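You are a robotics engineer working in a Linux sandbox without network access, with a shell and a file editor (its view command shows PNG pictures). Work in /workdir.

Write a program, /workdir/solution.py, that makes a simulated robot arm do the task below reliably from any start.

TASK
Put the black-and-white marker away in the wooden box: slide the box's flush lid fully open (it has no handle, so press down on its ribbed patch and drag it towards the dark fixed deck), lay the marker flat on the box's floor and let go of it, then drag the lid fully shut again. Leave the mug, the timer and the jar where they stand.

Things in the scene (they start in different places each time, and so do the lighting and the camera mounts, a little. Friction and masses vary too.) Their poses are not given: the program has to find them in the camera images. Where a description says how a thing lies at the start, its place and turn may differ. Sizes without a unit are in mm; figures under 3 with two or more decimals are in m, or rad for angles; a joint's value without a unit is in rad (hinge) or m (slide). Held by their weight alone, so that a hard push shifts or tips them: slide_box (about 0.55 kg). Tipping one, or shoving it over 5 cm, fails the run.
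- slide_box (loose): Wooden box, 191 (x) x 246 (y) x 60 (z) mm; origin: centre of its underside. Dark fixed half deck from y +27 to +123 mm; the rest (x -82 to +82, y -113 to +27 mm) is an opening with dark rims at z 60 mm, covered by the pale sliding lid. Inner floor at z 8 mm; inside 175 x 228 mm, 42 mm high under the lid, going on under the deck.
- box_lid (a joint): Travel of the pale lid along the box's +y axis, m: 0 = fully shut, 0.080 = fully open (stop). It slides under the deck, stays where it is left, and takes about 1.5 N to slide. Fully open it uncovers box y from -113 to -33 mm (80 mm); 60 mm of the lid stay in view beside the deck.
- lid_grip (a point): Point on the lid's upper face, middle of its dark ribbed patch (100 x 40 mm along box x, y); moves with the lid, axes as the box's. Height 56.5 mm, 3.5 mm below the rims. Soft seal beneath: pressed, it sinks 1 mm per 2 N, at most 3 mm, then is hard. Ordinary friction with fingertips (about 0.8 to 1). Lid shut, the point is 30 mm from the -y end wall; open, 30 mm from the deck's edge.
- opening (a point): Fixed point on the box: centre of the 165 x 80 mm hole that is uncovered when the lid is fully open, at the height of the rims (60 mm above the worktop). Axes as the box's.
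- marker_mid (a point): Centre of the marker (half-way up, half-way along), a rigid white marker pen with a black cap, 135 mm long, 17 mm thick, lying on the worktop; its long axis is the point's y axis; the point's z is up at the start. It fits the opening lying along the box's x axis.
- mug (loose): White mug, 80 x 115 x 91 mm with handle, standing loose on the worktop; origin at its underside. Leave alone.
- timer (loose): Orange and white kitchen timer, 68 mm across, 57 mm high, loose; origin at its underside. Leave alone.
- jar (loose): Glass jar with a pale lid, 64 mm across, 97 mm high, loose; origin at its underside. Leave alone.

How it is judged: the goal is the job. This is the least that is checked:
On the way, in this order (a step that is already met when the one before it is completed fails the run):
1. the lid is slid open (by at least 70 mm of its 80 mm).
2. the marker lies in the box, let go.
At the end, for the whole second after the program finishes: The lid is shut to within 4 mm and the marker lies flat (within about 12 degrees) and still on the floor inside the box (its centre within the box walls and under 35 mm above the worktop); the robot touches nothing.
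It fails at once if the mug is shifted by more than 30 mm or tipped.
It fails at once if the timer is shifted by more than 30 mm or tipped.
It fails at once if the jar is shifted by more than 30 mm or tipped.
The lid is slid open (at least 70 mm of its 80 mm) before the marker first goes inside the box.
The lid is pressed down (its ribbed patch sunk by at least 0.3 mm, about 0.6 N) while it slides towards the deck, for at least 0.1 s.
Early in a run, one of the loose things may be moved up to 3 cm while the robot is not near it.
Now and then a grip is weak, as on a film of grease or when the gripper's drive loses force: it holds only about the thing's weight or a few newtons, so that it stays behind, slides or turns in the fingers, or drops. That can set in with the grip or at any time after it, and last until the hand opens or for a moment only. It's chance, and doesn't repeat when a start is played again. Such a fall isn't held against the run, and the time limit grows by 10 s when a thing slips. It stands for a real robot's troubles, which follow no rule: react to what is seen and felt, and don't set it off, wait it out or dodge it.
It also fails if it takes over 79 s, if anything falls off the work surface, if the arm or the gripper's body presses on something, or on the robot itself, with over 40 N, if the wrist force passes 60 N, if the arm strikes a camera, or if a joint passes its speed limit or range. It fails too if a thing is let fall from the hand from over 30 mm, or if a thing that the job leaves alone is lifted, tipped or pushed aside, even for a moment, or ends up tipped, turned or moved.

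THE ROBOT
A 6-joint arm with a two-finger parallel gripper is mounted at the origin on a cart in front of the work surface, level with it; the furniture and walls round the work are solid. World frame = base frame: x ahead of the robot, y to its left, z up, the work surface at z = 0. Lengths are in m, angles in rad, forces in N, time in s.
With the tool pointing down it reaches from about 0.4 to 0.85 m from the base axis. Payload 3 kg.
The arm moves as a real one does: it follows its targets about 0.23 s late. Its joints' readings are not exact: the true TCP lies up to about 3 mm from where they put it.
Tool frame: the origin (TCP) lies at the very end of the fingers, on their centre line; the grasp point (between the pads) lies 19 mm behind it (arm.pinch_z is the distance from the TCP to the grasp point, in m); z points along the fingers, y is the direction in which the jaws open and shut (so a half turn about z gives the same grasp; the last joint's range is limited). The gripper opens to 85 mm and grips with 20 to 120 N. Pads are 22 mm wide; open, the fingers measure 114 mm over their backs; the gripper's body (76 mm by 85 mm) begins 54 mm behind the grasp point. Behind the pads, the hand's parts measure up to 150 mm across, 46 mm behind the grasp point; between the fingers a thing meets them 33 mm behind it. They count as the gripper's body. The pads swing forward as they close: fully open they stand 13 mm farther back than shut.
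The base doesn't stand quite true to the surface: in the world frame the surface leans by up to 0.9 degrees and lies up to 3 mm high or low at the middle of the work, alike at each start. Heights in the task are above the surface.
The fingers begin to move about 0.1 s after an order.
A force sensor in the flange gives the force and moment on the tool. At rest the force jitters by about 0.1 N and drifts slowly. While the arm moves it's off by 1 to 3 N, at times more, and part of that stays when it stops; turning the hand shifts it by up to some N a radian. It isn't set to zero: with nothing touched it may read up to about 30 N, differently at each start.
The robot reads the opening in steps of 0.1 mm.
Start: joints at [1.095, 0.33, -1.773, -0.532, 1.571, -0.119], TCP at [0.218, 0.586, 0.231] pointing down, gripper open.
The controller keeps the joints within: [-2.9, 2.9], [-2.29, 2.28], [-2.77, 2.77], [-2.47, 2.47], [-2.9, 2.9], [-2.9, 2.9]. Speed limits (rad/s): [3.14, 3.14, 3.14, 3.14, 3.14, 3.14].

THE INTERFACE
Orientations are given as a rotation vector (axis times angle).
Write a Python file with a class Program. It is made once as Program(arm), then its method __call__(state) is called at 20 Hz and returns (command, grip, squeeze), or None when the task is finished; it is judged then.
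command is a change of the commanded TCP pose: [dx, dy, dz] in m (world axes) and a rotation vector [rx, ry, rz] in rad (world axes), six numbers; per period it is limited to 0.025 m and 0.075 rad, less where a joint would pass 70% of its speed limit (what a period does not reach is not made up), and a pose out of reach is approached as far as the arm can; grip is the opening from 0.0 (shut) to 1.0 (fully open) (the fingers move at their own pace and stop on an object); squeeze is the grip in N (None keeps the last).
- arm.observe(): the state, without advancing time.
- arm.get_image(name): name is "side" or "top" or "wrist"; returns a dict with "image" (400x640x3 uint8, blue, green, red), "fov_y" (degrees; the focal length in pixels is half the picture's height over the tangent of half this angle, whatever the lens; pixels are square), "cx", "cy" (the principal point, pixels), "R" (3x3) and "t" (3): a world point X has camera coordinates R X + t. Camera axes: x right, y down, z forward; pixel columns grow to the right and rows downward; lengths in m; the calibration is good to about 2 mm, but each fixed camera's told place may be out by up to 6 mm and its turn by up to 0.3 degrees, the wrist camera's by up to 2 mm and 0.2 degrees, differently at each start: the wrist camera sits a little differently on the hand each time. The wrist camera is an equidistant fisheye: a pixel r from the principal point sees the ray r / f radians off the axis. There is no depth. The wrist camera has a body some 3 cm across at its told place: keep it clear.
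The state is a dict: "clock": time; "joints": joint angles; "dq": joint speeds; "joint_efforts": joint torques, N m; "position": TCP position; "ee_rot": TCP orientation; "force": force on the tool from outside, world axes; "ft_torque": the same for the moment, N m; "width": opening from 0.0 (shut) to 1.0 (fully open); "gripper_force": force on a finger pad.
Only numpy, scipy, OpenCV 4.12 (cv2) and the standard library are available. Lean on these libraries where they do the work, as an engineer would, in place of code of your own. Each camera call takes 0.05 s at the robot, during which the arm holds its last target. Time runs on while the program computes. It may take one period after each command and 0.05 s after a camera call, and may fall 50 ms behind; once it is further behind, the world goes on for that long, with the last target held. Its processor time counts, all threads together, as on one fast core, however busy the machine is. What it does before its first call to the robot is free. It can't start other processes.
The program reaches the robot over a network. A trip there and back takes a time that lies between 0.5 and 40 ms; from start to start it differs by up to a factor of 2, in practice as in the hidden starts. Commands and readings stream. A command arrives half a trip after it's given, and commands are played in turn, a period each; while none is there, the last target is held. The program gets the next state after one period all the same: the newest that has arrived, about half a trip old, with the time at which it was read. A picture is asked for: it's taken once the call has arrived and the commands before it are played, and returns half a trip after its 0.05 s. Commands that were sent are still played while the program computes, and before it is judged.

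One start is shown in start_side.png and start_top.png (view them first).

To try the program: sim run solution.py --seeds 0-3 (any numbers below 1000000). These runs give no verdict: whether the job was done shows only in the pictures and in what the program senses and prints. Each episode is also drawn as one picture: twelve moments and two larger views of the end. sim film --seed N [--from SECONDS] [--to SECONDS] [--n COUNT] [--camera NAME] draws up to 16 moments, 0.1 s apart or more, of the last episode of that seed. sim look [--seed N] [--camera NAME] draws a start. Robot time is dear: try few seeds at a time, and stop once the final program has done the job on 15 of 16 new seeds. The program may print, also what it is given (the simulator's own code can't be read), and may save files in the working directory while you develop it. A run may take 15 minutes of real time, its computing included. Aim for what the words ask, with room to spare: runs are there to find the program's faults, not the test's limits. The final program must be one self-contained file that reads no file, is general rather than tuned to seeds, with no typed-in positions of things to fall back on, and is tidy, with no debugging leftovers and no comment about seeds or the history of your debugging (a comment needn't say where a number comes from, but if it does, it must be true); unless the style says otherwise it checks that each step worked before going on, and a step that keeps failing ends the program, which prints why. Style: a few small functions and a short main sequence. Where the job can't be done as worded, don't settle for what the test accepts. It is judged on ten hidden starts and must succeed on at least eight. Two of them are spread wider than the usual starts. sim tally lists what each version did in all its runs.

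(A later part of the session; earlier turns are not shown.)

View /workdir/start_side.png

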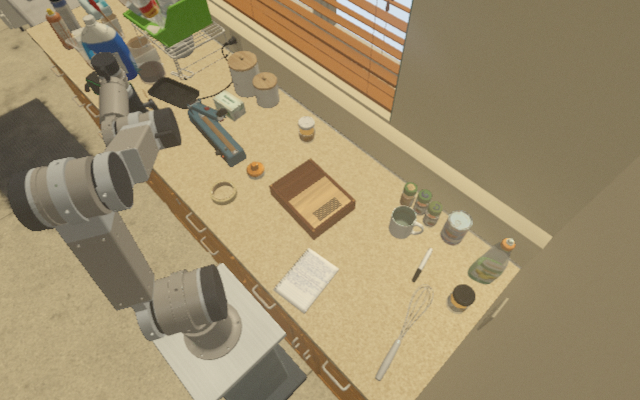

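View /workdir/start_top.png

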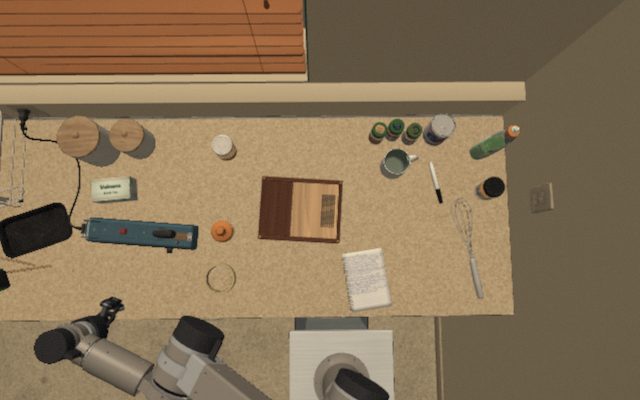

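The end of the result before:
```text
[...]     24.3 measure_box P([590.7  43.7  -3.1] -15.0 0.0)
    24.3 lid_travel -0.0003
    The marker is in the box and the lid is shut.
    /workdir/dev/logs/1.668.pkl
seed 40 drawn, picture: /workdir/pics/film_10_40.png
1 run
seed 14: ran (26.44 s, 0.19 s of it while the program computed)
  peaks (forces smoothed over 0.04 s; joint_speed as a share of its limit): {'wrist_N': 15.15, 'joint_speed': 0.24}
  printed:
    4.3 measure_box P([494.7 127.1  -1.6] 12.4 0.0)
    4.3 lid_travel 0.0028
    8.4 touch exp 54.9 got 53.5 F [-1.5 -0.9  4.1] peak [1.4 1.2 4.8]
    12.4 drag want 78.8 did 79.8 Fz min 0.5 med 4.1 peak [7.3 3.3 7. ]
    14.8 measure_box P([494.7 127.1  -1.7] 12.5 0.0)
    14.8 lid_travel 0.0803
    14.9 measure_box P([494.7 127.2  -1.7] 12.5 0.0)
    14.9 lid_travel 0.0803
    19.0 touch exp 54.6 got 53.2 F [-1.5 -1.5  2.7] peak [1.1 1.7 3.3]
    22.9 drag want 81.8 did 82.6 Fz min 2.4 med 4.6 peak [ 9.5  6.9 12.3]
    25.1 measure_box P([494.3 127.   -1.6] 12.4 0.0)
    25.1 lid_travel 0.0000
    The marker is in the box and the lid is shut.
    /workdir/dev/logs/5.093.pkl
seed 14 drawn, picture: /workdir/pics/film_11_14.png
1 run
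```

```bash
cd /workdir; cat solution.py dev/wrap.py > dev/run.py; sim run dev/run.py --seeds 100-107 | grep -v "^seed.*drawn" | cut -c1-120
```

```text
seed 100: ran (62.81 s, 0.4 s of it while the program computed)
  peaks (forces smoothed over 0.04 s; joint_speed as a share of its limit): {'wrist_N': 20.2, 'joint_speed': 0.23}
  printed:
    5.0 measure_box P([600.  -16.8  -1. ] -15.7 0.0)
    5.0 lid_travel 0.0062
    8.6 touch exp 55.5 got 54.9 F [-2.2 -0.5  3.2] peak [2.  1.2 4.3]
    12.5 drag want 75.3 did 76.6 Fz min 0.4 med 3.8 peak [4.  4.3 5.1]
    14.8 measure_box P([600.1 -16.8  -1.1] -15.7 0.0)
    14.8 lid_travel 0.0800
    17.7 measure_marker P([ 483.6 -306.9   10.8] 153.9 0.0)
    17.7 choose_grasp ([ 0.4836 -0.3069  0.0108], [ -26.    0. -180.], 0.0000)
    23.4 touch exp 2.9 got 1.3 F [-7.9  5.2 13.7] peak [ 8.   5.1 13.4]
    25.7 jaws w 14.2 z 7.3 F [0.1 0.2 2.2] peak [0.7 0.5 2.3]
    31.8 touch exp 13.0 got 13.6 F [-1.9 -0.6  6.2] peak [1.6 1.9 5.6]
    32.2 jaws w 21.0 z 13.5 F [ 1.6 -0.3 -6. ] peak [2.1 0.8 6.5]
    35.4 measure_marker P([582.4 -83.4  16.3] 165.4 0.0)
    36.7 measure_box P([600.1 -16.8  -1. ] -15.7 0.0)
    36.7 lid_travel 0.0800
    40.8 touch exp 56.1 got 54.9 F [-1.2 -0.4  3.5] peak [1.3 1.1 3.3]
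    51.1 drag want 81.5 did 67.6 Fz min -1.1 med 4.1 peak [ 5.5  3.1 20.3]
    53.2 measure_box P([600.  -16.7  -1. ] -15.7 0.0)
    53.2 lid_travel 0.0270
    57.3 touch exp 56.1 got 54.8 F [-1.8 -0.5  2.7] peak [1.9 1.4 3.1]
    59.4 drag want 28.5 did 29.7 Fz min 0.2 med 3.2 peak [ 6.3  3.1 12.3]
    61.5 measure_box P([600.  -16.7  -1.1] -15.7 0.0)
    61.5 lid_travel 0.0000
    The marker is in the box and the lid is shut.
    /workdir/dev/logs/9.465.pkl
seed 101: ran (47.45 s, 0.4 s of it while the program computed)
  peaks (forces smoothed over 0.04 s; joint_speed as a share of its limit): {'wrist_N': 18.97, 'joint_speed': 0.41}
  printed:
    4.7 measure_box P([534.7  60.7  -1. ] 3.4 0.0)
    4.7 lid_travel 0.0030
    8.7 touch exp 55.5 got 54.6 F [-1.7 -1.4  2.7] peak [1.2 1.1 3.6]
    12.0 drag want 78.5 did 78.9 Fz min 1.0 med 3.2 peak [ 4.3  8.6 10.2]
    14.3 measure_box P([534.7  61.5  -1.2] 3.4 0.0)
    14.3 lid_travel 0.0805
    16.9 measure_marker P([ 434.7 -159.9   10.6] 35.6 0.0)
    16.9 choose_grasp ([ 0.4347 -0.1599  0.0106], [ 36.   0. 180.], 0.0000)
    22.8 touch exp 2.4 got -0.3 F [-6.1  1.6 12.8] peak [ 5.9  2.9 12.5]
    25.1 jaws w 14.0 z 5.5 F [-0.5  0.   1.9] peak [0.7 0.2 1.9]
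    31.3 touch exp 12.6 got 12.6 F [-0.6  0.4  5.7] peak [1.1 1.4 6.2]
    31.7 jaws w 21.0 z 12.5 F [ 1.5 -0.2 -5. ] peak [1.5 0.4 5.3]
    35.0 measure_marker P([538.9  -7.5  17. ] 5.4 0.0)
    36.3 measure_box P([534.6  61.5  -0.9] 3.4 0.0)
    36.3 lid_travel 0.0805
    40.5 touch exp 55.9 got 53.7 F [-1.8 -0.7  3.5] peak [1.8 1.4 3.4]
    43.9 drag want 82.0 did 83.1 Fz min 3.5 med 5.1 peak [5.8 5.5 6.2]
    46.1 measure_box P([534.6  61.5  -1. ] 3.4 0.0)
    46.1 lid_travel 0.0000
    The marker is in the box and the lid is shut.
    /workdir/dev/logs/8.633.pkl
seed 102: ran (49.68 s, 0.48 s of it while the program computed)
  peaks (forces smoothed over 0.04 s; joint_speed as a share of its limit): {'wrist_N': 22.99, 'joint_speed': 0.48}
  printed:
    5.0 measure_box P([567.8 -15.8  -3.2] -6.8 0.0)
    5.0 lid_travel 0.0055
    8.6 touch exp 53.3 got 54.8 F [-0.4 -1.8  3.8] peak [1.4 1.3 4. ]
    12.1 drag want 76.0 did 77.2 Fz min 1.8 med 3.8 peak [8.4 5.4 8.7]
    14.4 measure_box P([567.8 -15.6  -3.1] -6.8 0.0)
    14.4 lid_travel 0.0805
    17.0 measure_marker P([ 470.4 -293.6    9.5] -87.5 0.0)
    17.0 choose_grasp ([ 0.4704 -0.2936  0.0095], [ 93.   0. 180.], 0.0000)
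    24.2 touch exp 3.7 got 1.0 F [-7.7  6.6 16.2] peak [ 8.1  7.2 16.1]
    26.5 jaws w 14.1 z 7.0 F [-0.2 -0.6  2.1] peak [0.4 0.7 2.4]
    33.7 touch exp 13.1 got 13.5 F [-2.5 -0.   7.2] peak [2.6 1.2 7.1]
    34.1 jaws w 21.0 z 13.4 F [ 2.5 -0.5 -7.2] peak [2.5 0.6 7.6]
    37.4 measure_marker P([560.2 -83.2  13.2] 174.7 0.0)
    38.7 measure_box P([567.8 -15.7  -3.1] -6.8 0.0)
    38.7 lid_travel 0.0808
    42.9 touch exp 56.1 got 54.2 F [-3.  -2.3  3.2] peak [2.6 1.4 3.2]
    46.2 drag want 82.2 did 81.2 Fz min 3.2 med 5.2 peak [7.6 6.7 9.1]
    48.3 measure_box P([567.8 -15.7  -3.1] -6.8 0.0)
    48.3 lid_travel 0.0000
    The marker is in the box and the lid is shut.
    /workdir/dev/logs/7.983.pkl
seed 103: ran (62.59 s, 0.55 s of it while the program computed)
  peaks (forces smoothed over 0.04 s; joint_speed as a share of its limit): {'wrist_N': 22.7, 'joint_speed': 0.22}
  printed:
    4.5 measure_box P([585.1 102.5  -2.5] -11.9 0.0)
    4.5 lid_travel 0.0013
    8.4 touch exp 54.0 got 54.3 F [-1.6 -0.9  2.9] peak [2.5 1.5 3.4]
    11.8 drag want 80.2 did 81.6 Fz min 2.2 med 4.0 peak [3.9 4.1 5. ]
    14.1 measure_box P([584.9 102.5  -2.4] -11.9 0.0)
    14.1 lid_travel 0.0808
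    16.7 measure_marker P([ 520.4 -171.     9.6] -29.8 0.0)
    16.7 choose_grasp ([ 0.5204 -0.171   0.0096], [-30.   0. 180.], 0.0000)
    22.5 touch exp 2.7 got 0.2 F [-6.2  4.9 10. ] peak [ 6.3  3.8 10. ]
    24.8 jaws w 14.0 z 6.2 F [ 0.6 -0.2  2.6] peak [0.7 0.9 2.6]
    31.1 touch exp 12.7 got 12.6 F [-1.2 -0.1  6.8] peak [2.3 1.8 8. ]
    31.4 jaws w 21.0 z 12.5 F [ 1.7  0.2 -7.5] peak [2.4 0.5 7.5]
    34.7 measure_marker P([571.   33.7  15.9] -11.1 0.0)
    36.0 measure_box P([585.  102.5  -2.5] -11.9 0.0)
    36.0 lid_travel 0.0805
    40.2 touch exp 55.7 got 53.7 F [-1.5 -0.9  2.4] peak [1.7 1.  4. ]
    50.5 drag want 82.0 did 65.3 Fz min -2.0 med 3.2 peak [ 4.7  2.9 22.4]
    52.6 measure_box P([584.9 102.5  -2.4] -11.9 0.0)
    52.6 lid_travel 0.0315
    56.6 touch exp 55.0 got 54.2 F [-0.2 -0.1  2.8] peak [2.  0.9 3. ]
    59.1 drag want 33.0 did 33.6 Fz min 0.5 med 2.9 peak [ 4.3  3.6 12.7]
    61.2 measure_box P([584.9 102.5  -2.3] -11.9 0.0)
    61.2 lid_travel 0.0013
    The marker is in the box and the lid is shut.
    /workdir/dev/logs/1.984.pkl
seed 104: ran (74.6 s, 0.59 s of it while the program computed)
  peaks (forces smoothed over 0.04 s; joint_speed as a share of its limit): {'wrist_N': 23.07, 'joint_speed': 0.48}
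  printed:
    4.9 measure_box P([646.1  37.8  -1.1] -12.8 0.0)
    4.9 lid_travel 0.0033
    9.0 touch exp 55.4 got 54.5 F [-1.1  0.5  3.5] peak [1.5 1.  3.7]
    12.5 drag want 78.2 did 79.2 Fz min 1.5 med 3.8 peak [5.  4.8 4.7]
    14.8 measure_box P([646.1  37.9  -1.2] -12.7 0.0)
    14.8 lid_travel 0.0808
    17.7 measure_marker P([ 521.7 -190.2   10. ] 46.9 0.0)
    17.7 choose_grasp ([ 0.5217 -0.1902  0.01  ], [ 47.   0. 180.], 0.0000)
    24.0 touch exp 1.9 got 0.2 F [-9.9  3.8 15. ] peak [ 9.6  4.2 15.4]
    26.3 jaws w 14.0 z 6.2 F [ 0.3 -0.1  2.8] peak [0.4 0.6 2.8]
    33.1 touch exp 12.7 got 13.2 F [-0.8  1.2  5.1] peak [1.5 2.  4.8]
    33.5 jaws w 21.0 z 13.1 F [ 0.8 -0.9 -4.6] peak [1.4 0.9 5.1]
    36.7 measure_marker P([630.6 -29.2  16.8] -11.1 0.0)
    38.0 measure_box P([646.   37.9  -1.2] -12.8 0.0)
    38.0 lid_travel 0.0808
    42.2 touch exp 55.6 got 54.3 F [-1.8  0.1  3.5] peak [1.5 1.1 3.6]
    52.4 drag want 82.2 did 61.7 Fz min -0.9 med 4.4 peak [ 6.7  3.9 21.5]
    54.5 measure_box P([646.   37.9  -1.2] -12.8 0.0)
    54.5 lid_travel 0.0348
    58.6 touch exp 55.5 got 54.4 F [-2.  -0.5  3.1] peak [2.1 1.3 3.4]
    63.8 drag want 36.3 did 36.8 Fz min -1.4 med 3.6 peak [ 5.8  2.9 19.8]
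    65.9 measure_box P([646.   37.9  -1.2] -12.8 0.0)
    65.9 lid_travel 0.0065
    69.9 touch exp 55.7 got 55.1 F [-2.1 -1.3  3.7] peak [1.4 1.9 4.1]
    71.1 drag want 8.0 did 9.1 Fz min 2.8 med 4.4 peak [3.1 5.6 5.5]
    73.2 measure_box P([646.   37.9  -1.2] -12.7 0.0)
    73.2 lid_travel 0.0000
    The marker is in the box and the lid is shut.
    /workdir/dev/logs/1.543.pkl
seed 105: ran (56.61 s, 0.51 s of it while the program computed)
  peaks (forces smoothed over 0.04 s; joint_speed as a share of its limit): {'wrist_N': 17.99, 'joint_speed': 0.25}
  printed:
    4.2 measure_box P([501.7 126.6  -2. ] 8.0 0.0)
    4.2 lid_travel 0.0050
    8.2 touch exp 54.5 got 54.1 F [-2.1 -0.6  3.1] peak [1.8 1.2 3.6]
    11.5 drag want 76.5 did 77.5 Fz min 2.5 med 5.2 peak [7.6 5.9 7.6]
    13.8 measure_box P([501.3 126.7  -1.8] 8.0 0.0)
    13.8 lid_travel 0.0803
    17.1 measure_marker P([ 470.1 -313.7   11.5] -19.3 0.0)
    17.1 choose_grasp ([ 0.4701 -0.3137  0.0115], [-19.   0. 180.], 0.0000)
    23.1 touch exp 3.8 got 1.3 F [-7.5  3.9 12. ] peak [ 7.9  3.2 11.3]
    25.4 jaws w 14.1 z 7.3 F [-0.3  0.3  2.3] peak [0.7 0.6 2.8]
    32.1 touch exp 12.5 got 12.2 F [-2.4  1.   9.2] peak [2.1 1.6 9.3]
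    32.5 jaws w 21.0 z 12.1 F [ 2.4  0.3 -8.7] peak [2.7 0.6 8.8]
    35.9 measure_marker P([509.5  57.6  15.9] 8.6 0.0)
    37.2 measure_box P([501.4 126.7  -2. ] 8.0 0.0)
    37.2 lid_travel 0.0805
    41.4 touch exp 55.3 got 53.1 F [-1.2 -1.4  3.2] peak [1.4 1.3 4.2]
    46.0 drag want 82.0 did 83.0 Fz min -0.0 med 4.7 peak [ 9.4  3.9 10.6]
    48.2 measure_box P([501.  126.6  -1.9] 7.9 0.0)
    48.2 lid_travel 0.0020
    52.1 touch exp 54.4 got 53.5 F [-1.3 -0.8  3.9] peak [1.1 0.7 4.4]
    53.1 drag want 3.5 did 4.4 Fz min 3.6 med 4.1 peak [2.2 5.1 4.4]
    55.2 measure_box P([501.  126.5  -2. ] 7.8 0.0)
    55.2 lid_travel 0.0000
    The marker is in the box and the lid is shut.
    /workdir/dev/logs/3.292.pkl
seed 106: ran (74.83 s, 0.45 s of it while the program computed)
  peaks (forces smoothed over 0.04 s; joint_speed as a share of its limit): {'wrist_N': 26.73, 'joint_speed': 0.52}
  printed:
    5.2 measure_box P([589.6 -74.6   0.4] 6.8 0.0)
    5.2 lid_travel 0.0005
    9.3 touch exp 56.9 got 55.6 F [-1.4 -0.5  3.4] peak [2.8 1.2 3.9]
    19.6 drag want 81.0 did 63.6 Fz min -1.4 med 3.8 peak [ 6.8  3.3 22.1]
    21.8 measure_box P([589.5 -74.6   0.6] 6.9 0.0)
    21.8 lid_travel 0.0510
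    25.9 touch exp 57.1 got 55.2 F [-1.8  0.2  2.9] peak [1.5 1.2 5. ]
    31.1 drag want 30.5 did 31.5 Fz min -1.9 med 3.8 peak [ 4.5  2.3 21.7]
    33.4 measure_box P([589.5 -74.7   0.4] 6.8 0.0)
    33.4 lid_travel 0.0770
    37.3 touch exp 56.2 got 55.1 F [-1.3  0.2  3.5] peak [1.5 1.2 3.5]
    38.2 drag want 4.5 did 5.2 Fz min 3.0 med 3.8 peak [3.7 5.3 7.2]
    40.5 measure_box P([589.5 -74.6   0.6] 6.8 0.0)
    40.5 lid_travel 0.0800
    43.7 measure_marker P([ 359.9 -290.6   10.9] -116.3 0.0)
    43.7 choose_grasp ([ 0.3599 -0.2906  0.0109], [ 64.   0. 180.], 0.0000)
    49.7 touch exp 1.7 got 0.6 F [-8.4  9.7 19.1] peak [ 8.4  9.4 20. ]
    52.0 jaws w 14.1 z 6.4 F [-0.2 -0.3  1.7] peak [0.4 0.4 1.8]
    58.9 touch exp 13.5 got 13.9 F [-0.7 -0.8  5.8] peak [1.2 2.  5. ]
    59.3 jaws w 21.0 z 13.8 F [ 1. -0. -5.] peak [1.2 0.5 5.4]
    62.5 measure_marker P([ 596.8 -142.3   17. ] -172.6 0.0)
    63.8 measure_box P([589.5 -74.6   0.4] 6.8 0.0)
    63.8 lid_travel 0.0803
    67.7 touch exp 56.3 got 54.5 F [-3.1 -0.2  3. ] peak [2.7 1.1 2.9]
    71.4 drag want 81.8 did 82.6 Fz min 1.4 med 4.4 peak [6.3 4.7 5.6]
    73.5 measure_box P([589.5 -74.6   0.7] 6.9 0.0)
    73.5 lid_travel 0.0000
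    The marker is in the box and the lid is shut.
    /workdir/dev/logs/0.808.pkl
seed 107: ran (50.48 s, 0.42 s of it while the program computed)
  peaks (forces smoothed over 0.04 s; joint_speed as a share of its limit): {'wrist_N': 24.64, 'joint_speed': 0.28}
  printed:
    4.2 measure_box P([491.5 187.1  -3.3] 13.4 0.0)
    4.2 lid_travel 0.0028
    8.0 touch exp 53.2 got 53.6 F [ 0.1 -0.6  3.2] peak [1.  1.4 3.3]
    11.6 drag want 78.8 did 79.7 Fz min 1.6 med 4.6 peak [9.  3.3 7.5]
    13.9 measure_box P([491.5 187.4  -2.8] 13.4 0.0)
    13.9 lid_travel 0.0800
    17.8 measure_marker P([ 395.  -326.4   10.1] -152.4 0.0)
    17.8 choose_grasp ([ 0.395  -0.3264  0.0101], [ 28.   0. 180.], 0.0000)
    23.4 touch exp 3.2 got 1.1 F [-7.2  7.9 15. ] peak [ 8.   8.1 15.1]
    25.7 jaws w 14.1 z 7.0 F [0.7 0.4 1.8] peak [0.9 1.  2. ]
    33.0 touch exp 12.3 got 11.6 F [-2.1 -0.1  6.8] peak [2.1 1.3 7.8]
    33.4 jaws w 21.0 z 11.5 F [ 1.4  0.5 -7.4] peak [1.8 0.5 7.9]
    36.7 measure_marker P([507.5 120.5  13.6] -167.7 0.0)
    38.0 measure_box P([491.5 187.1  -3.5] 13.3 0.0)
    38.0 lid_travel 0.0805
    42.2 touch exp 54.6 got 52.7 F [-1.3 -1.8  3.1] peak [1.1 1.7 3.6]
    47.0 drag want 82.0 did 83.2 Fz min 0.4 med 4.4 peak [ 5.   3.9 11.6]
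    49.1 measure_box P([491.4 187.2  -3.1] 13.4 0.0)
    49.1 lid_travel 0.0015
    The marker is in the box and the lid is shut.
    /workdir/dev/logs/1.430.pkl
8 run
```

```bash
cd /workdir; python3 - <<'E'
import pickle,glob,numpy as np
np.set_printoptions(precision=1,suppress=True,linewidth=200)
log,_=pickle.load(open('dev/logs/1.984.pkl','rb'))
for l in [l for l in log if 39.9<l['clock']<45][::2]: print(round(l['clock'],2),l['position']*1e3,(l['cmd']-l['position'])*1e3,round(l['cmd'][2]*1e3,1),round(2*l['gripper_force'],1),l['dq'][:4]*100,l['joint_efforts'][:4])
print(l['joints'])
print()
log,_=pickle.load(open('dev/logs/1.668.pkl','rb'))
for l in [l for l in log if 18.3<l['clock']<22.3][::3]: print(round(l['clock'],2),l['position']*1e3,(l['cmd']-l['position'])*1e3,round(l['cmd'][2]*1e3,1),round(2*l['gripper_force'],1),l['dq'][:4]*100,l['joint_efforts'][:4])
E
```

```text
39.92 [584.5 100.3  54.9] [-0.1 -0.2 -1.7] 53.2 0.5 [-0.2  1.5  0.1 -1.3] [ 16.  -12.1  -1.1 -13.3]
40.02 [584.6 100.3  54.4] [-0.1 -0.2 -1.8] 52.7 1.3 [-0.   1.3 -0.1 -1.4] [ 15.9 -11.8  -1.2 -13.2]
40.12 [584.6 100.3  54. ] [-0.1 -0.2 -1.8] 52.2 2.2 [-0.3  1.3 -0.1 -1.5] [ 16.  -11.5  -1.3 -13.1]
40.23 [584.6 100.3  53.5] [-0.   0.   0.2] 53.7 3.1 [-0.   1.3  0.2 -1.5] [ 16.  -11.1  -1.4 -13. ]
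40.33 [584.6 100.3  53.3] [-0.2 -1.   0.2] 53.5 3.4 [-0.   0.  -0.1 -0.1] [ 16.2 -16.7  -0.9 -11.7]
40.42 [584.6 100.3  53.3] [-0.5 -2.3  0.1] 53.3 3.4 [-0.1 -0.1 -0.2 -0.1] [ 12.9 -25.3  -2.4  -9.8]
40.52 [584.4 100.3  53.2] [-0.7 -3.9 -0. ] 53.2 3.6 [ 0.1  0.3 -1.8  0.1] [  5.9 -33.2  -2.8  -9.3]
40.62 [583.7 100.2  52.7] [-0.3 -5.7  0.4] 53.0 4.5 [-0.  -0.  -1.5  0.1] [ -5.1 -41.6  -4.8 -10.3]
40.73 [582.7 100.2  52. ] [ 0.2 -7.9  1.1] 53.0 5.7 [-0.2 -0.2 -1.9  0. ] [-17.7 -50.9  -5.6 -12.7]
40.83 [582.4  98.9  51.7] [ 0.  -9.   1.3] 53.0 6.9 [-2.8 -0.1 -2.4 -2. ] [-15.5 -56.   -5.7 -10.6]
40.92 [582.   96.9  51.4] [-0.2 -9.7  1.9] 53.3 11.8 [-3.7  0.1 -2.3 -2.3] [-15.7 -62.6  -7.1  -9.7]
41.02 [581.6  94.6  51.3] [ 0.  -8.3  2.9] 54.2 14.1 [-3.7 -1.9 -3.  -1.1] [-15.8 -61.6  -7.3  -9.1]
41.12 [581.1  92.6  51.5] [ 0.4 -6.8  3.6] 55.1 10.9 [-2.7 -2.2 -2.1  0.2] [-15.2 -63.6  -6.7  -9.3]
41.23 [580.7  91.2  51.9] [ 0.7 -6.2  3.6] 55.5 5.8 [-1.8 -2.  -1.6 -0. ] [-15.1 -66.8  -5.4  -7.7]
41.33 [580.6  90.3  52.5] [ 0.6 -6.3  2.9] 55.5 4.6 [-1.7 -1.6 -1.3 -0.2] [-15.4 -67.1  -4.7  -6.2]
41.42 [580.5  88.9  53.3] [ 0.4 -6.3  2.1] 55.4 3.2 [-3.2 -2.9 -2.   0.1] [-16.4 -69.   -3.   -4.1]
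41.52 [580.4  86.8  54.1] [ 0.1 -5.8  1. ] 55.2 1.7 [-4.  -2.5 -1.5 -0.1] [-16.6 -70.   -1.6  -2.9]
41.62 [580.4  84.4  54.8] [ 0.  -3.7 -0.1] 54.7 0.7 [-3.8 -1.5 -1.4  0. ] [-15.5 -70.   -1.7  -3.4]
41.73 [580.3  82.6  54.8] [ 0.2 -1.9 -0.7] 54.1 0.7 [-2.1 -0.2 -0.9 -0.2] [-15.3 -70.   -1.6  -5. ]
41.83 [580.1  81.7  54.7] [ 0.4 -0.9 -1.1] 53.5 1.0 [-1.1  0.1 -0.2 -0.1] [-15.5 -65.7  -1.7  -7.8]
41.92 [580.   81.3  54.6] [ 0.4 -0.5 -1.6] 53.0 1.2 [-0.5  0.2 -0.1 -0.1] [-15.7 -56.3  -1.8 -11.8]
42.02 [580.2  81.1  54.7] [ 0.3 -0.4 -2.2] 52.5 0.9 [-0.5 -0.1 -0.3 -4.2] [-15.6 -43.3  -1.1 -13.6]
42.12 [580.8  81.   55.4] [-0.4 -0.2 -3.5] 51.9 0.0 [-0.5 -0.3 -0.1 -2.5] [-15.1 -26.7  -1.3 -13.3]
42.23 [581.4  80.9  55.9] [-0.9 -0.2 -4.8] 51.2 0.0 [ 0.2 -0.2 -0.1 -2.2] [-15.2  -5.4  -1.3 -13.4]
42.33 [581.3  80.9  54.9] [-0.8 -0.2 -4.4] 50.5 0.8 [-0.   3.5  0.1 -2.6] [-15.1 -11.1  -1.3 -13.2]
42.42 [581.2  80.9  53.6] [-0.7 -0.2 -3.6] 50.0 3.1 [-0.4  3.   0.  -2.7] [-14.9  -9.8  -1.4 -12.2]
42.52 [581.1  80.9  52.5] [-0.7 -0.6 -2.7] 49.8 5.0 [ 0.1  2.3 -0.2 -1.9] [-15.1  -8.9  -1.8 -11.4]
42.62 [581.1  80.9  51.9] [-0.8 -1.2 -2. ] 49.8 6.8 [ 0.   1.   0.1 -1.5] [-16.6  -8.4  -2.8 -10.9]
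42.73 [581.2  80.7  51.8] [-1.2 -2.  -1.8] 50.0 7.4 [-1.1  0.3 -0.1 -0.5] [-15.4  -8.1  -4.6 -11. ]
42.83 [581.3  80.1  51.8] [-1.5 -2.7 -1.6] 50.2 7.6 [-1.1  0.1 -0.1  0.1] [-16.6  -9.9  -7.5 -11.8]
42.92 [581.   79.2  51.5] [-1.5 -3.3 -1.1] 50.5 10.8 [-1.5  0.  -1.1 -0.7] [-16.3 -14.9  -5.3 -10.6]
43.02 [580.7  78.1  51.3] [-1.6 -3.5 -0.2] 51.2 14.0 [-2.2  0.2 -1.2 -0.8] [-16.4 -23.   -6.4  -9.9]
43.12 [580.5  76.7  51.1] [-1.4 -2.7  1.2] 52.2 18.1 [-2.4 -0.1 -1.2 -0.5] [-16.2 -35.3  -7.7  -8.8]
43.23 [580.2  75.7  50.8] [-1.3 -2.1  2.6] 53.4 22.0 [-1.6  0.1 -0.5 -0.2] [-16.1 -52.2  -9.1  -6.7]
43.33 [580.1  74.9  51. ] [-1.2 -1.8  3.7] 54.6 19.5 [-1.2 -2.3 -1.2 -0.1] [-16.2 -58.6  -8.2  -3.1]
43.42 [579.9  74.2  51.7] [-1.1 -1.6  4. ] 55.7 8.7 [-0.9 -2.3 -1.7  0.1] [-15.9 -65.2  -5.1   1.3]
43.52 [579.8  73.7  52.7] [-1.2 -1.8  3.2] 55.9 4.6 [-1.1 -2.8 -0.6  3.3] [-16.1 -67.4  -3.6   4.2]
43.62 [579.3  73.   53.4] [-0.9 -2.1  2.5] 55.9 3.3 [-1.2 -4.  -1.   5.3] [-15.5 -68.4  -4.3   3.6]
43.73 [578.7  72.3  54.2] [-0.6 -2.7  1.4] 55.6 1.9 [-1.5 -3.2 -1.5  2.7] [-16.  -69.   -2.8   2.7]
43.83 [578.2  71.3  54.8] [-0.2 -2.   0.4] 55.2 0.8 [-2.1 -2.3 -1.2  0.8] [-15.7 -69.6  -1.8   2.2]
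43.92 [578.   70.4  55.2] [ 0.  -1.1 -0.6] 54.6 0.3 [-1.2 -0.3 -0.7  0.2] [-15.2 -69.8  -1.6   1.7]
44.02 [577.9  69.9  55.1] [ 0.2 -0.6 -1.2] 53.9 0.4 [-0.6 -0.1 -0.2 -0. ] [-15.3 -67.4  -1.6  -0.1]
44.12 [577.8  69.7  55. ] [ 0.2 -0.4 -1.7] 53.3 0.6 [-0.4  0.1  0.  -0. ] [-15.4 -58.5  -1.7  -3.2]
44.23 [577.8  69.6  55. ] [ 0.3 -0.3 -2.3] 52.7 0.6 [ 0.1  0.3 -0.  -0. ] [-15.4 -45.3  -1.7  -7.6]
44.33 [577.8  69.6  54.9] [ 0.3 -0.3 -2.9] 52.1 0.6 [ 0.   0.1 -0.  -0. ] [-15.4 -27.7  -1.8 -13.1]
44.42 [578.3  69.5  55.5] [-0.2 -0.2 -4.1] 51.5 0.0 [-0.3 -0.2  0.2 -4.5] [-15.2  -5.9  -1.4 -13.3]
44.52 [578.5  69.5  54.8] [-0.5 -0.2 -4.1] 50.8 1.0 [-0.2  3.4  0.3 -3.2] [-15.1 -10.7  -1.5 -13.2]
44.62 [578.5  69.5  53.6] [-0.5 -0.2 -3.3] 50.3 3.2 [ 0.1  3.2 -0.3 -2.8] [-14.8  -9.8  -1.5 -12.5]
44.73 [578.5  69.4  52.6] [-0.5 -0.6 -2.4] 50.2 5.0 [-0.1  2.4 -0.1 -2.1] [-14.7  -9.   -1.8 -11.9]
44.83 [578.5  69.3  52. ] [-0.6 -1.1 -1.8] 50.2 6.1 [-0.3  1.  -0.2 -1.6] [-15.3  -8.8  -2.7 -11.6]
44.92 [578.6  69.2  51.8] [-0.9 -1.9 -1.6] 50.2 7.4 [-0.5  0.2  0.  -0.5] [-16.5  -8.3  -4.5 -11.7]
[-0.   0.6 -2.1 -1.2  1.6  0.2]

18.33 [589.9  41.5  54.6] [ 0.1 -0.3 -1.6] 53.0 1.8 [ 0.   1.4  0.1 -1.6] [ 15.6 -11.5   3.2 -13.2]
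18.48 [589.9  41.5  53.9] [ 0.1 -0.3 -1.7] 52.3 3.1 [ 0.   1.4 -0.  -1.5] [ 15.6 -11.    3.7 -13. ]
18.63 [590.   41.5  53.5] [-0.3 -1.   0.3] 53.8 3.8 [ 0.1  0.1 -0.2 -0. ] [ 15.9 -16.3   3.9 -12. ]
18.78 [590.   41.5  53.5] [-0.8 -3.   0.1] 53.6 3.8 [ 0.  -0.1  0.2 -0.1] [  9.7 -29.4   0.1 -10.2]
18.93 [589.5  41.5  53.2] [-1.1 -5.7  0.3] 53.5 4.3 [ 0.   0.  -1.5 -0.1] [ -5.4 -42.9  -4.3 -11.1]
19.08 [588.5  40.8  52.6] [-1.  -8.4  0.9] 53.5 5.4 [-3.2  0.  -2.1 -2.3] [-15.5 -57.1  -5.5 -10.6]
19.23 [587.7  37.9  52.1] [-1.3 -9.4  1.5] 53.5 9.3 [-3.7 -0.1 -2.2 -2.1] [-15.6 -65.2  -6.8 -10. ]
19.38 [586.8  34.3  52. ] [-1.  -8.4  2.4] 54.4 10.5 [-4.5 -1.5 -3.  -1. ] [-15.5 -63.8  -6.7  -9.9]
19.53 [585.8  31.2  52.3] [-0.7 -7.7  2.7] 55.0 6.3 [-2.9 -1.6 -2.   0.4] [-15.2 -65.8  -6.2 -10.1]
19.68 [585.   28.6  52.7] [-0.7 -8.1  2.3] 55.0 5.4 [-3.1 -1.5 -1.7 -0.2] [-15.4 -66.1  -5.9 -10.4]
19.83 [584.   25.9  52.7] [-0.7 -9.   2.3] 55.0 5.4 [-3.6 -1.4 -2.1 -0.1] [-15.4 -66.   -6.  -12.5]
19.98 [583.2  22.5  52.8] [ -1.  -10.    2.2] 55.0 5.3 [-4.1 -1.  -2.5 -1.6] [-15.7 -66.4  -5.4 -11.1]
20.13 [582.1  18.6  52.8] [ -1.2 -10.9   2.2] 55.0 5.3 [-4.9 -1.1 -2.9 -1.6] [-15.9 -66.3  -5.3 -11.1]
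20.28 [580.9  14.   52.8] [ -1.3 -11.4   2.2] 55.0 5.4 [-5.6 -1.5 -3.  -1.9] [-15.9 -66.3  -5.2 -11.2]
20.43 [579.6   9.1  52.7] [ -1.4 -11.6   2.3] 55.0 5.5 [-5.7 -1.2 -3.1 -1.8] [-16.  -66.1  -5.1 -11.3]
20.58 [578.2   4.1  52.7] [ -1.4 -11.7   2.3] 55.0 5.6 [-5.9 -1.3 -3.1 -1.7] [-16.1 -66.   -5.  -11.3]
20.73 [576.8  -0.9  52.7] [ -1.4 -11.7   2.3] 55.0 5.7 [-6.1 -1.2 -3.3 -1.7] [-16.2 -66.   -4.9 -11.4]
20.88 [575.5  -6.   52.7] [ -1.4 -11.7   2.3] 55.0 5.9 [-6.  -1.  -2.9 -1.6] [-16.2 -65.9  -4.7 -11.5]
21.03 [574.1 -11.   52.6] [ -1.4 -11.7   2.4] 55.0 6.0 [-5.9 -1.  -2.7 -1.5] [-16.3 -65.8  -4.6 -11.5]
21.18 [572.8 -16.1  52.6] [ -1.4 -11.8   2.4] 55.0 6.4 [-6.  -1.1 -2.9 -1.6] [-16.4 -65.5  -4.5 -11.6]
21.33 [571.4 -21.1  52.6] [ -1.4 -11.7   2.5] 55.1 6.8 [-6.1 -0.9 -2.9 -1.6] [-16.5 -65.3  -4.4 -11.6]
21.48 [570.1 -26.1  52.7] [ -1.1 -10.7   2.6] 55.3 6.8 [-6.1 -1.3 -2.3 -1.2] [-16.4 -65.3  -4.2 -11.7]
21.63 [568.9 -30.5  52.7] [-0.7 -9.2  2.6] 55.4 6.3 [-4.9 -1.  -1.7 -0.6] [-16.2 -65.5  -4.1 -11.8]
21.78 [568.  -33.9  52.8] [-0.3 -7.8  2.6] 55.4 6.0 [-3.6 -0.8 -1.4 -0.5] [-16.1 -65.6  -4.  -11.8]
21.93 [567.4 -36.   52.9] [-0.  -6.9  2.5] 55.4 5.7 [-1.7 -0.5 -1.  -0.8] [-20.8 -65.4  -4.2 -11.7]
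22.08 [567.1 -36.9  53. ] [ 0.2  0.8 -0.2] 52.9 5.4 [-0.2  0.1 -1.5 -3.9] [ -4.5 -48.5  -4.  -12.1]
22.23 [567.2 -36.9  53.4] [ 0.1  0.9 -0.4] 53.1 4.7 [-0.1  0.1 -0.5 -1.8] [  8.4 -32.2  -2.9 -12.5]
```

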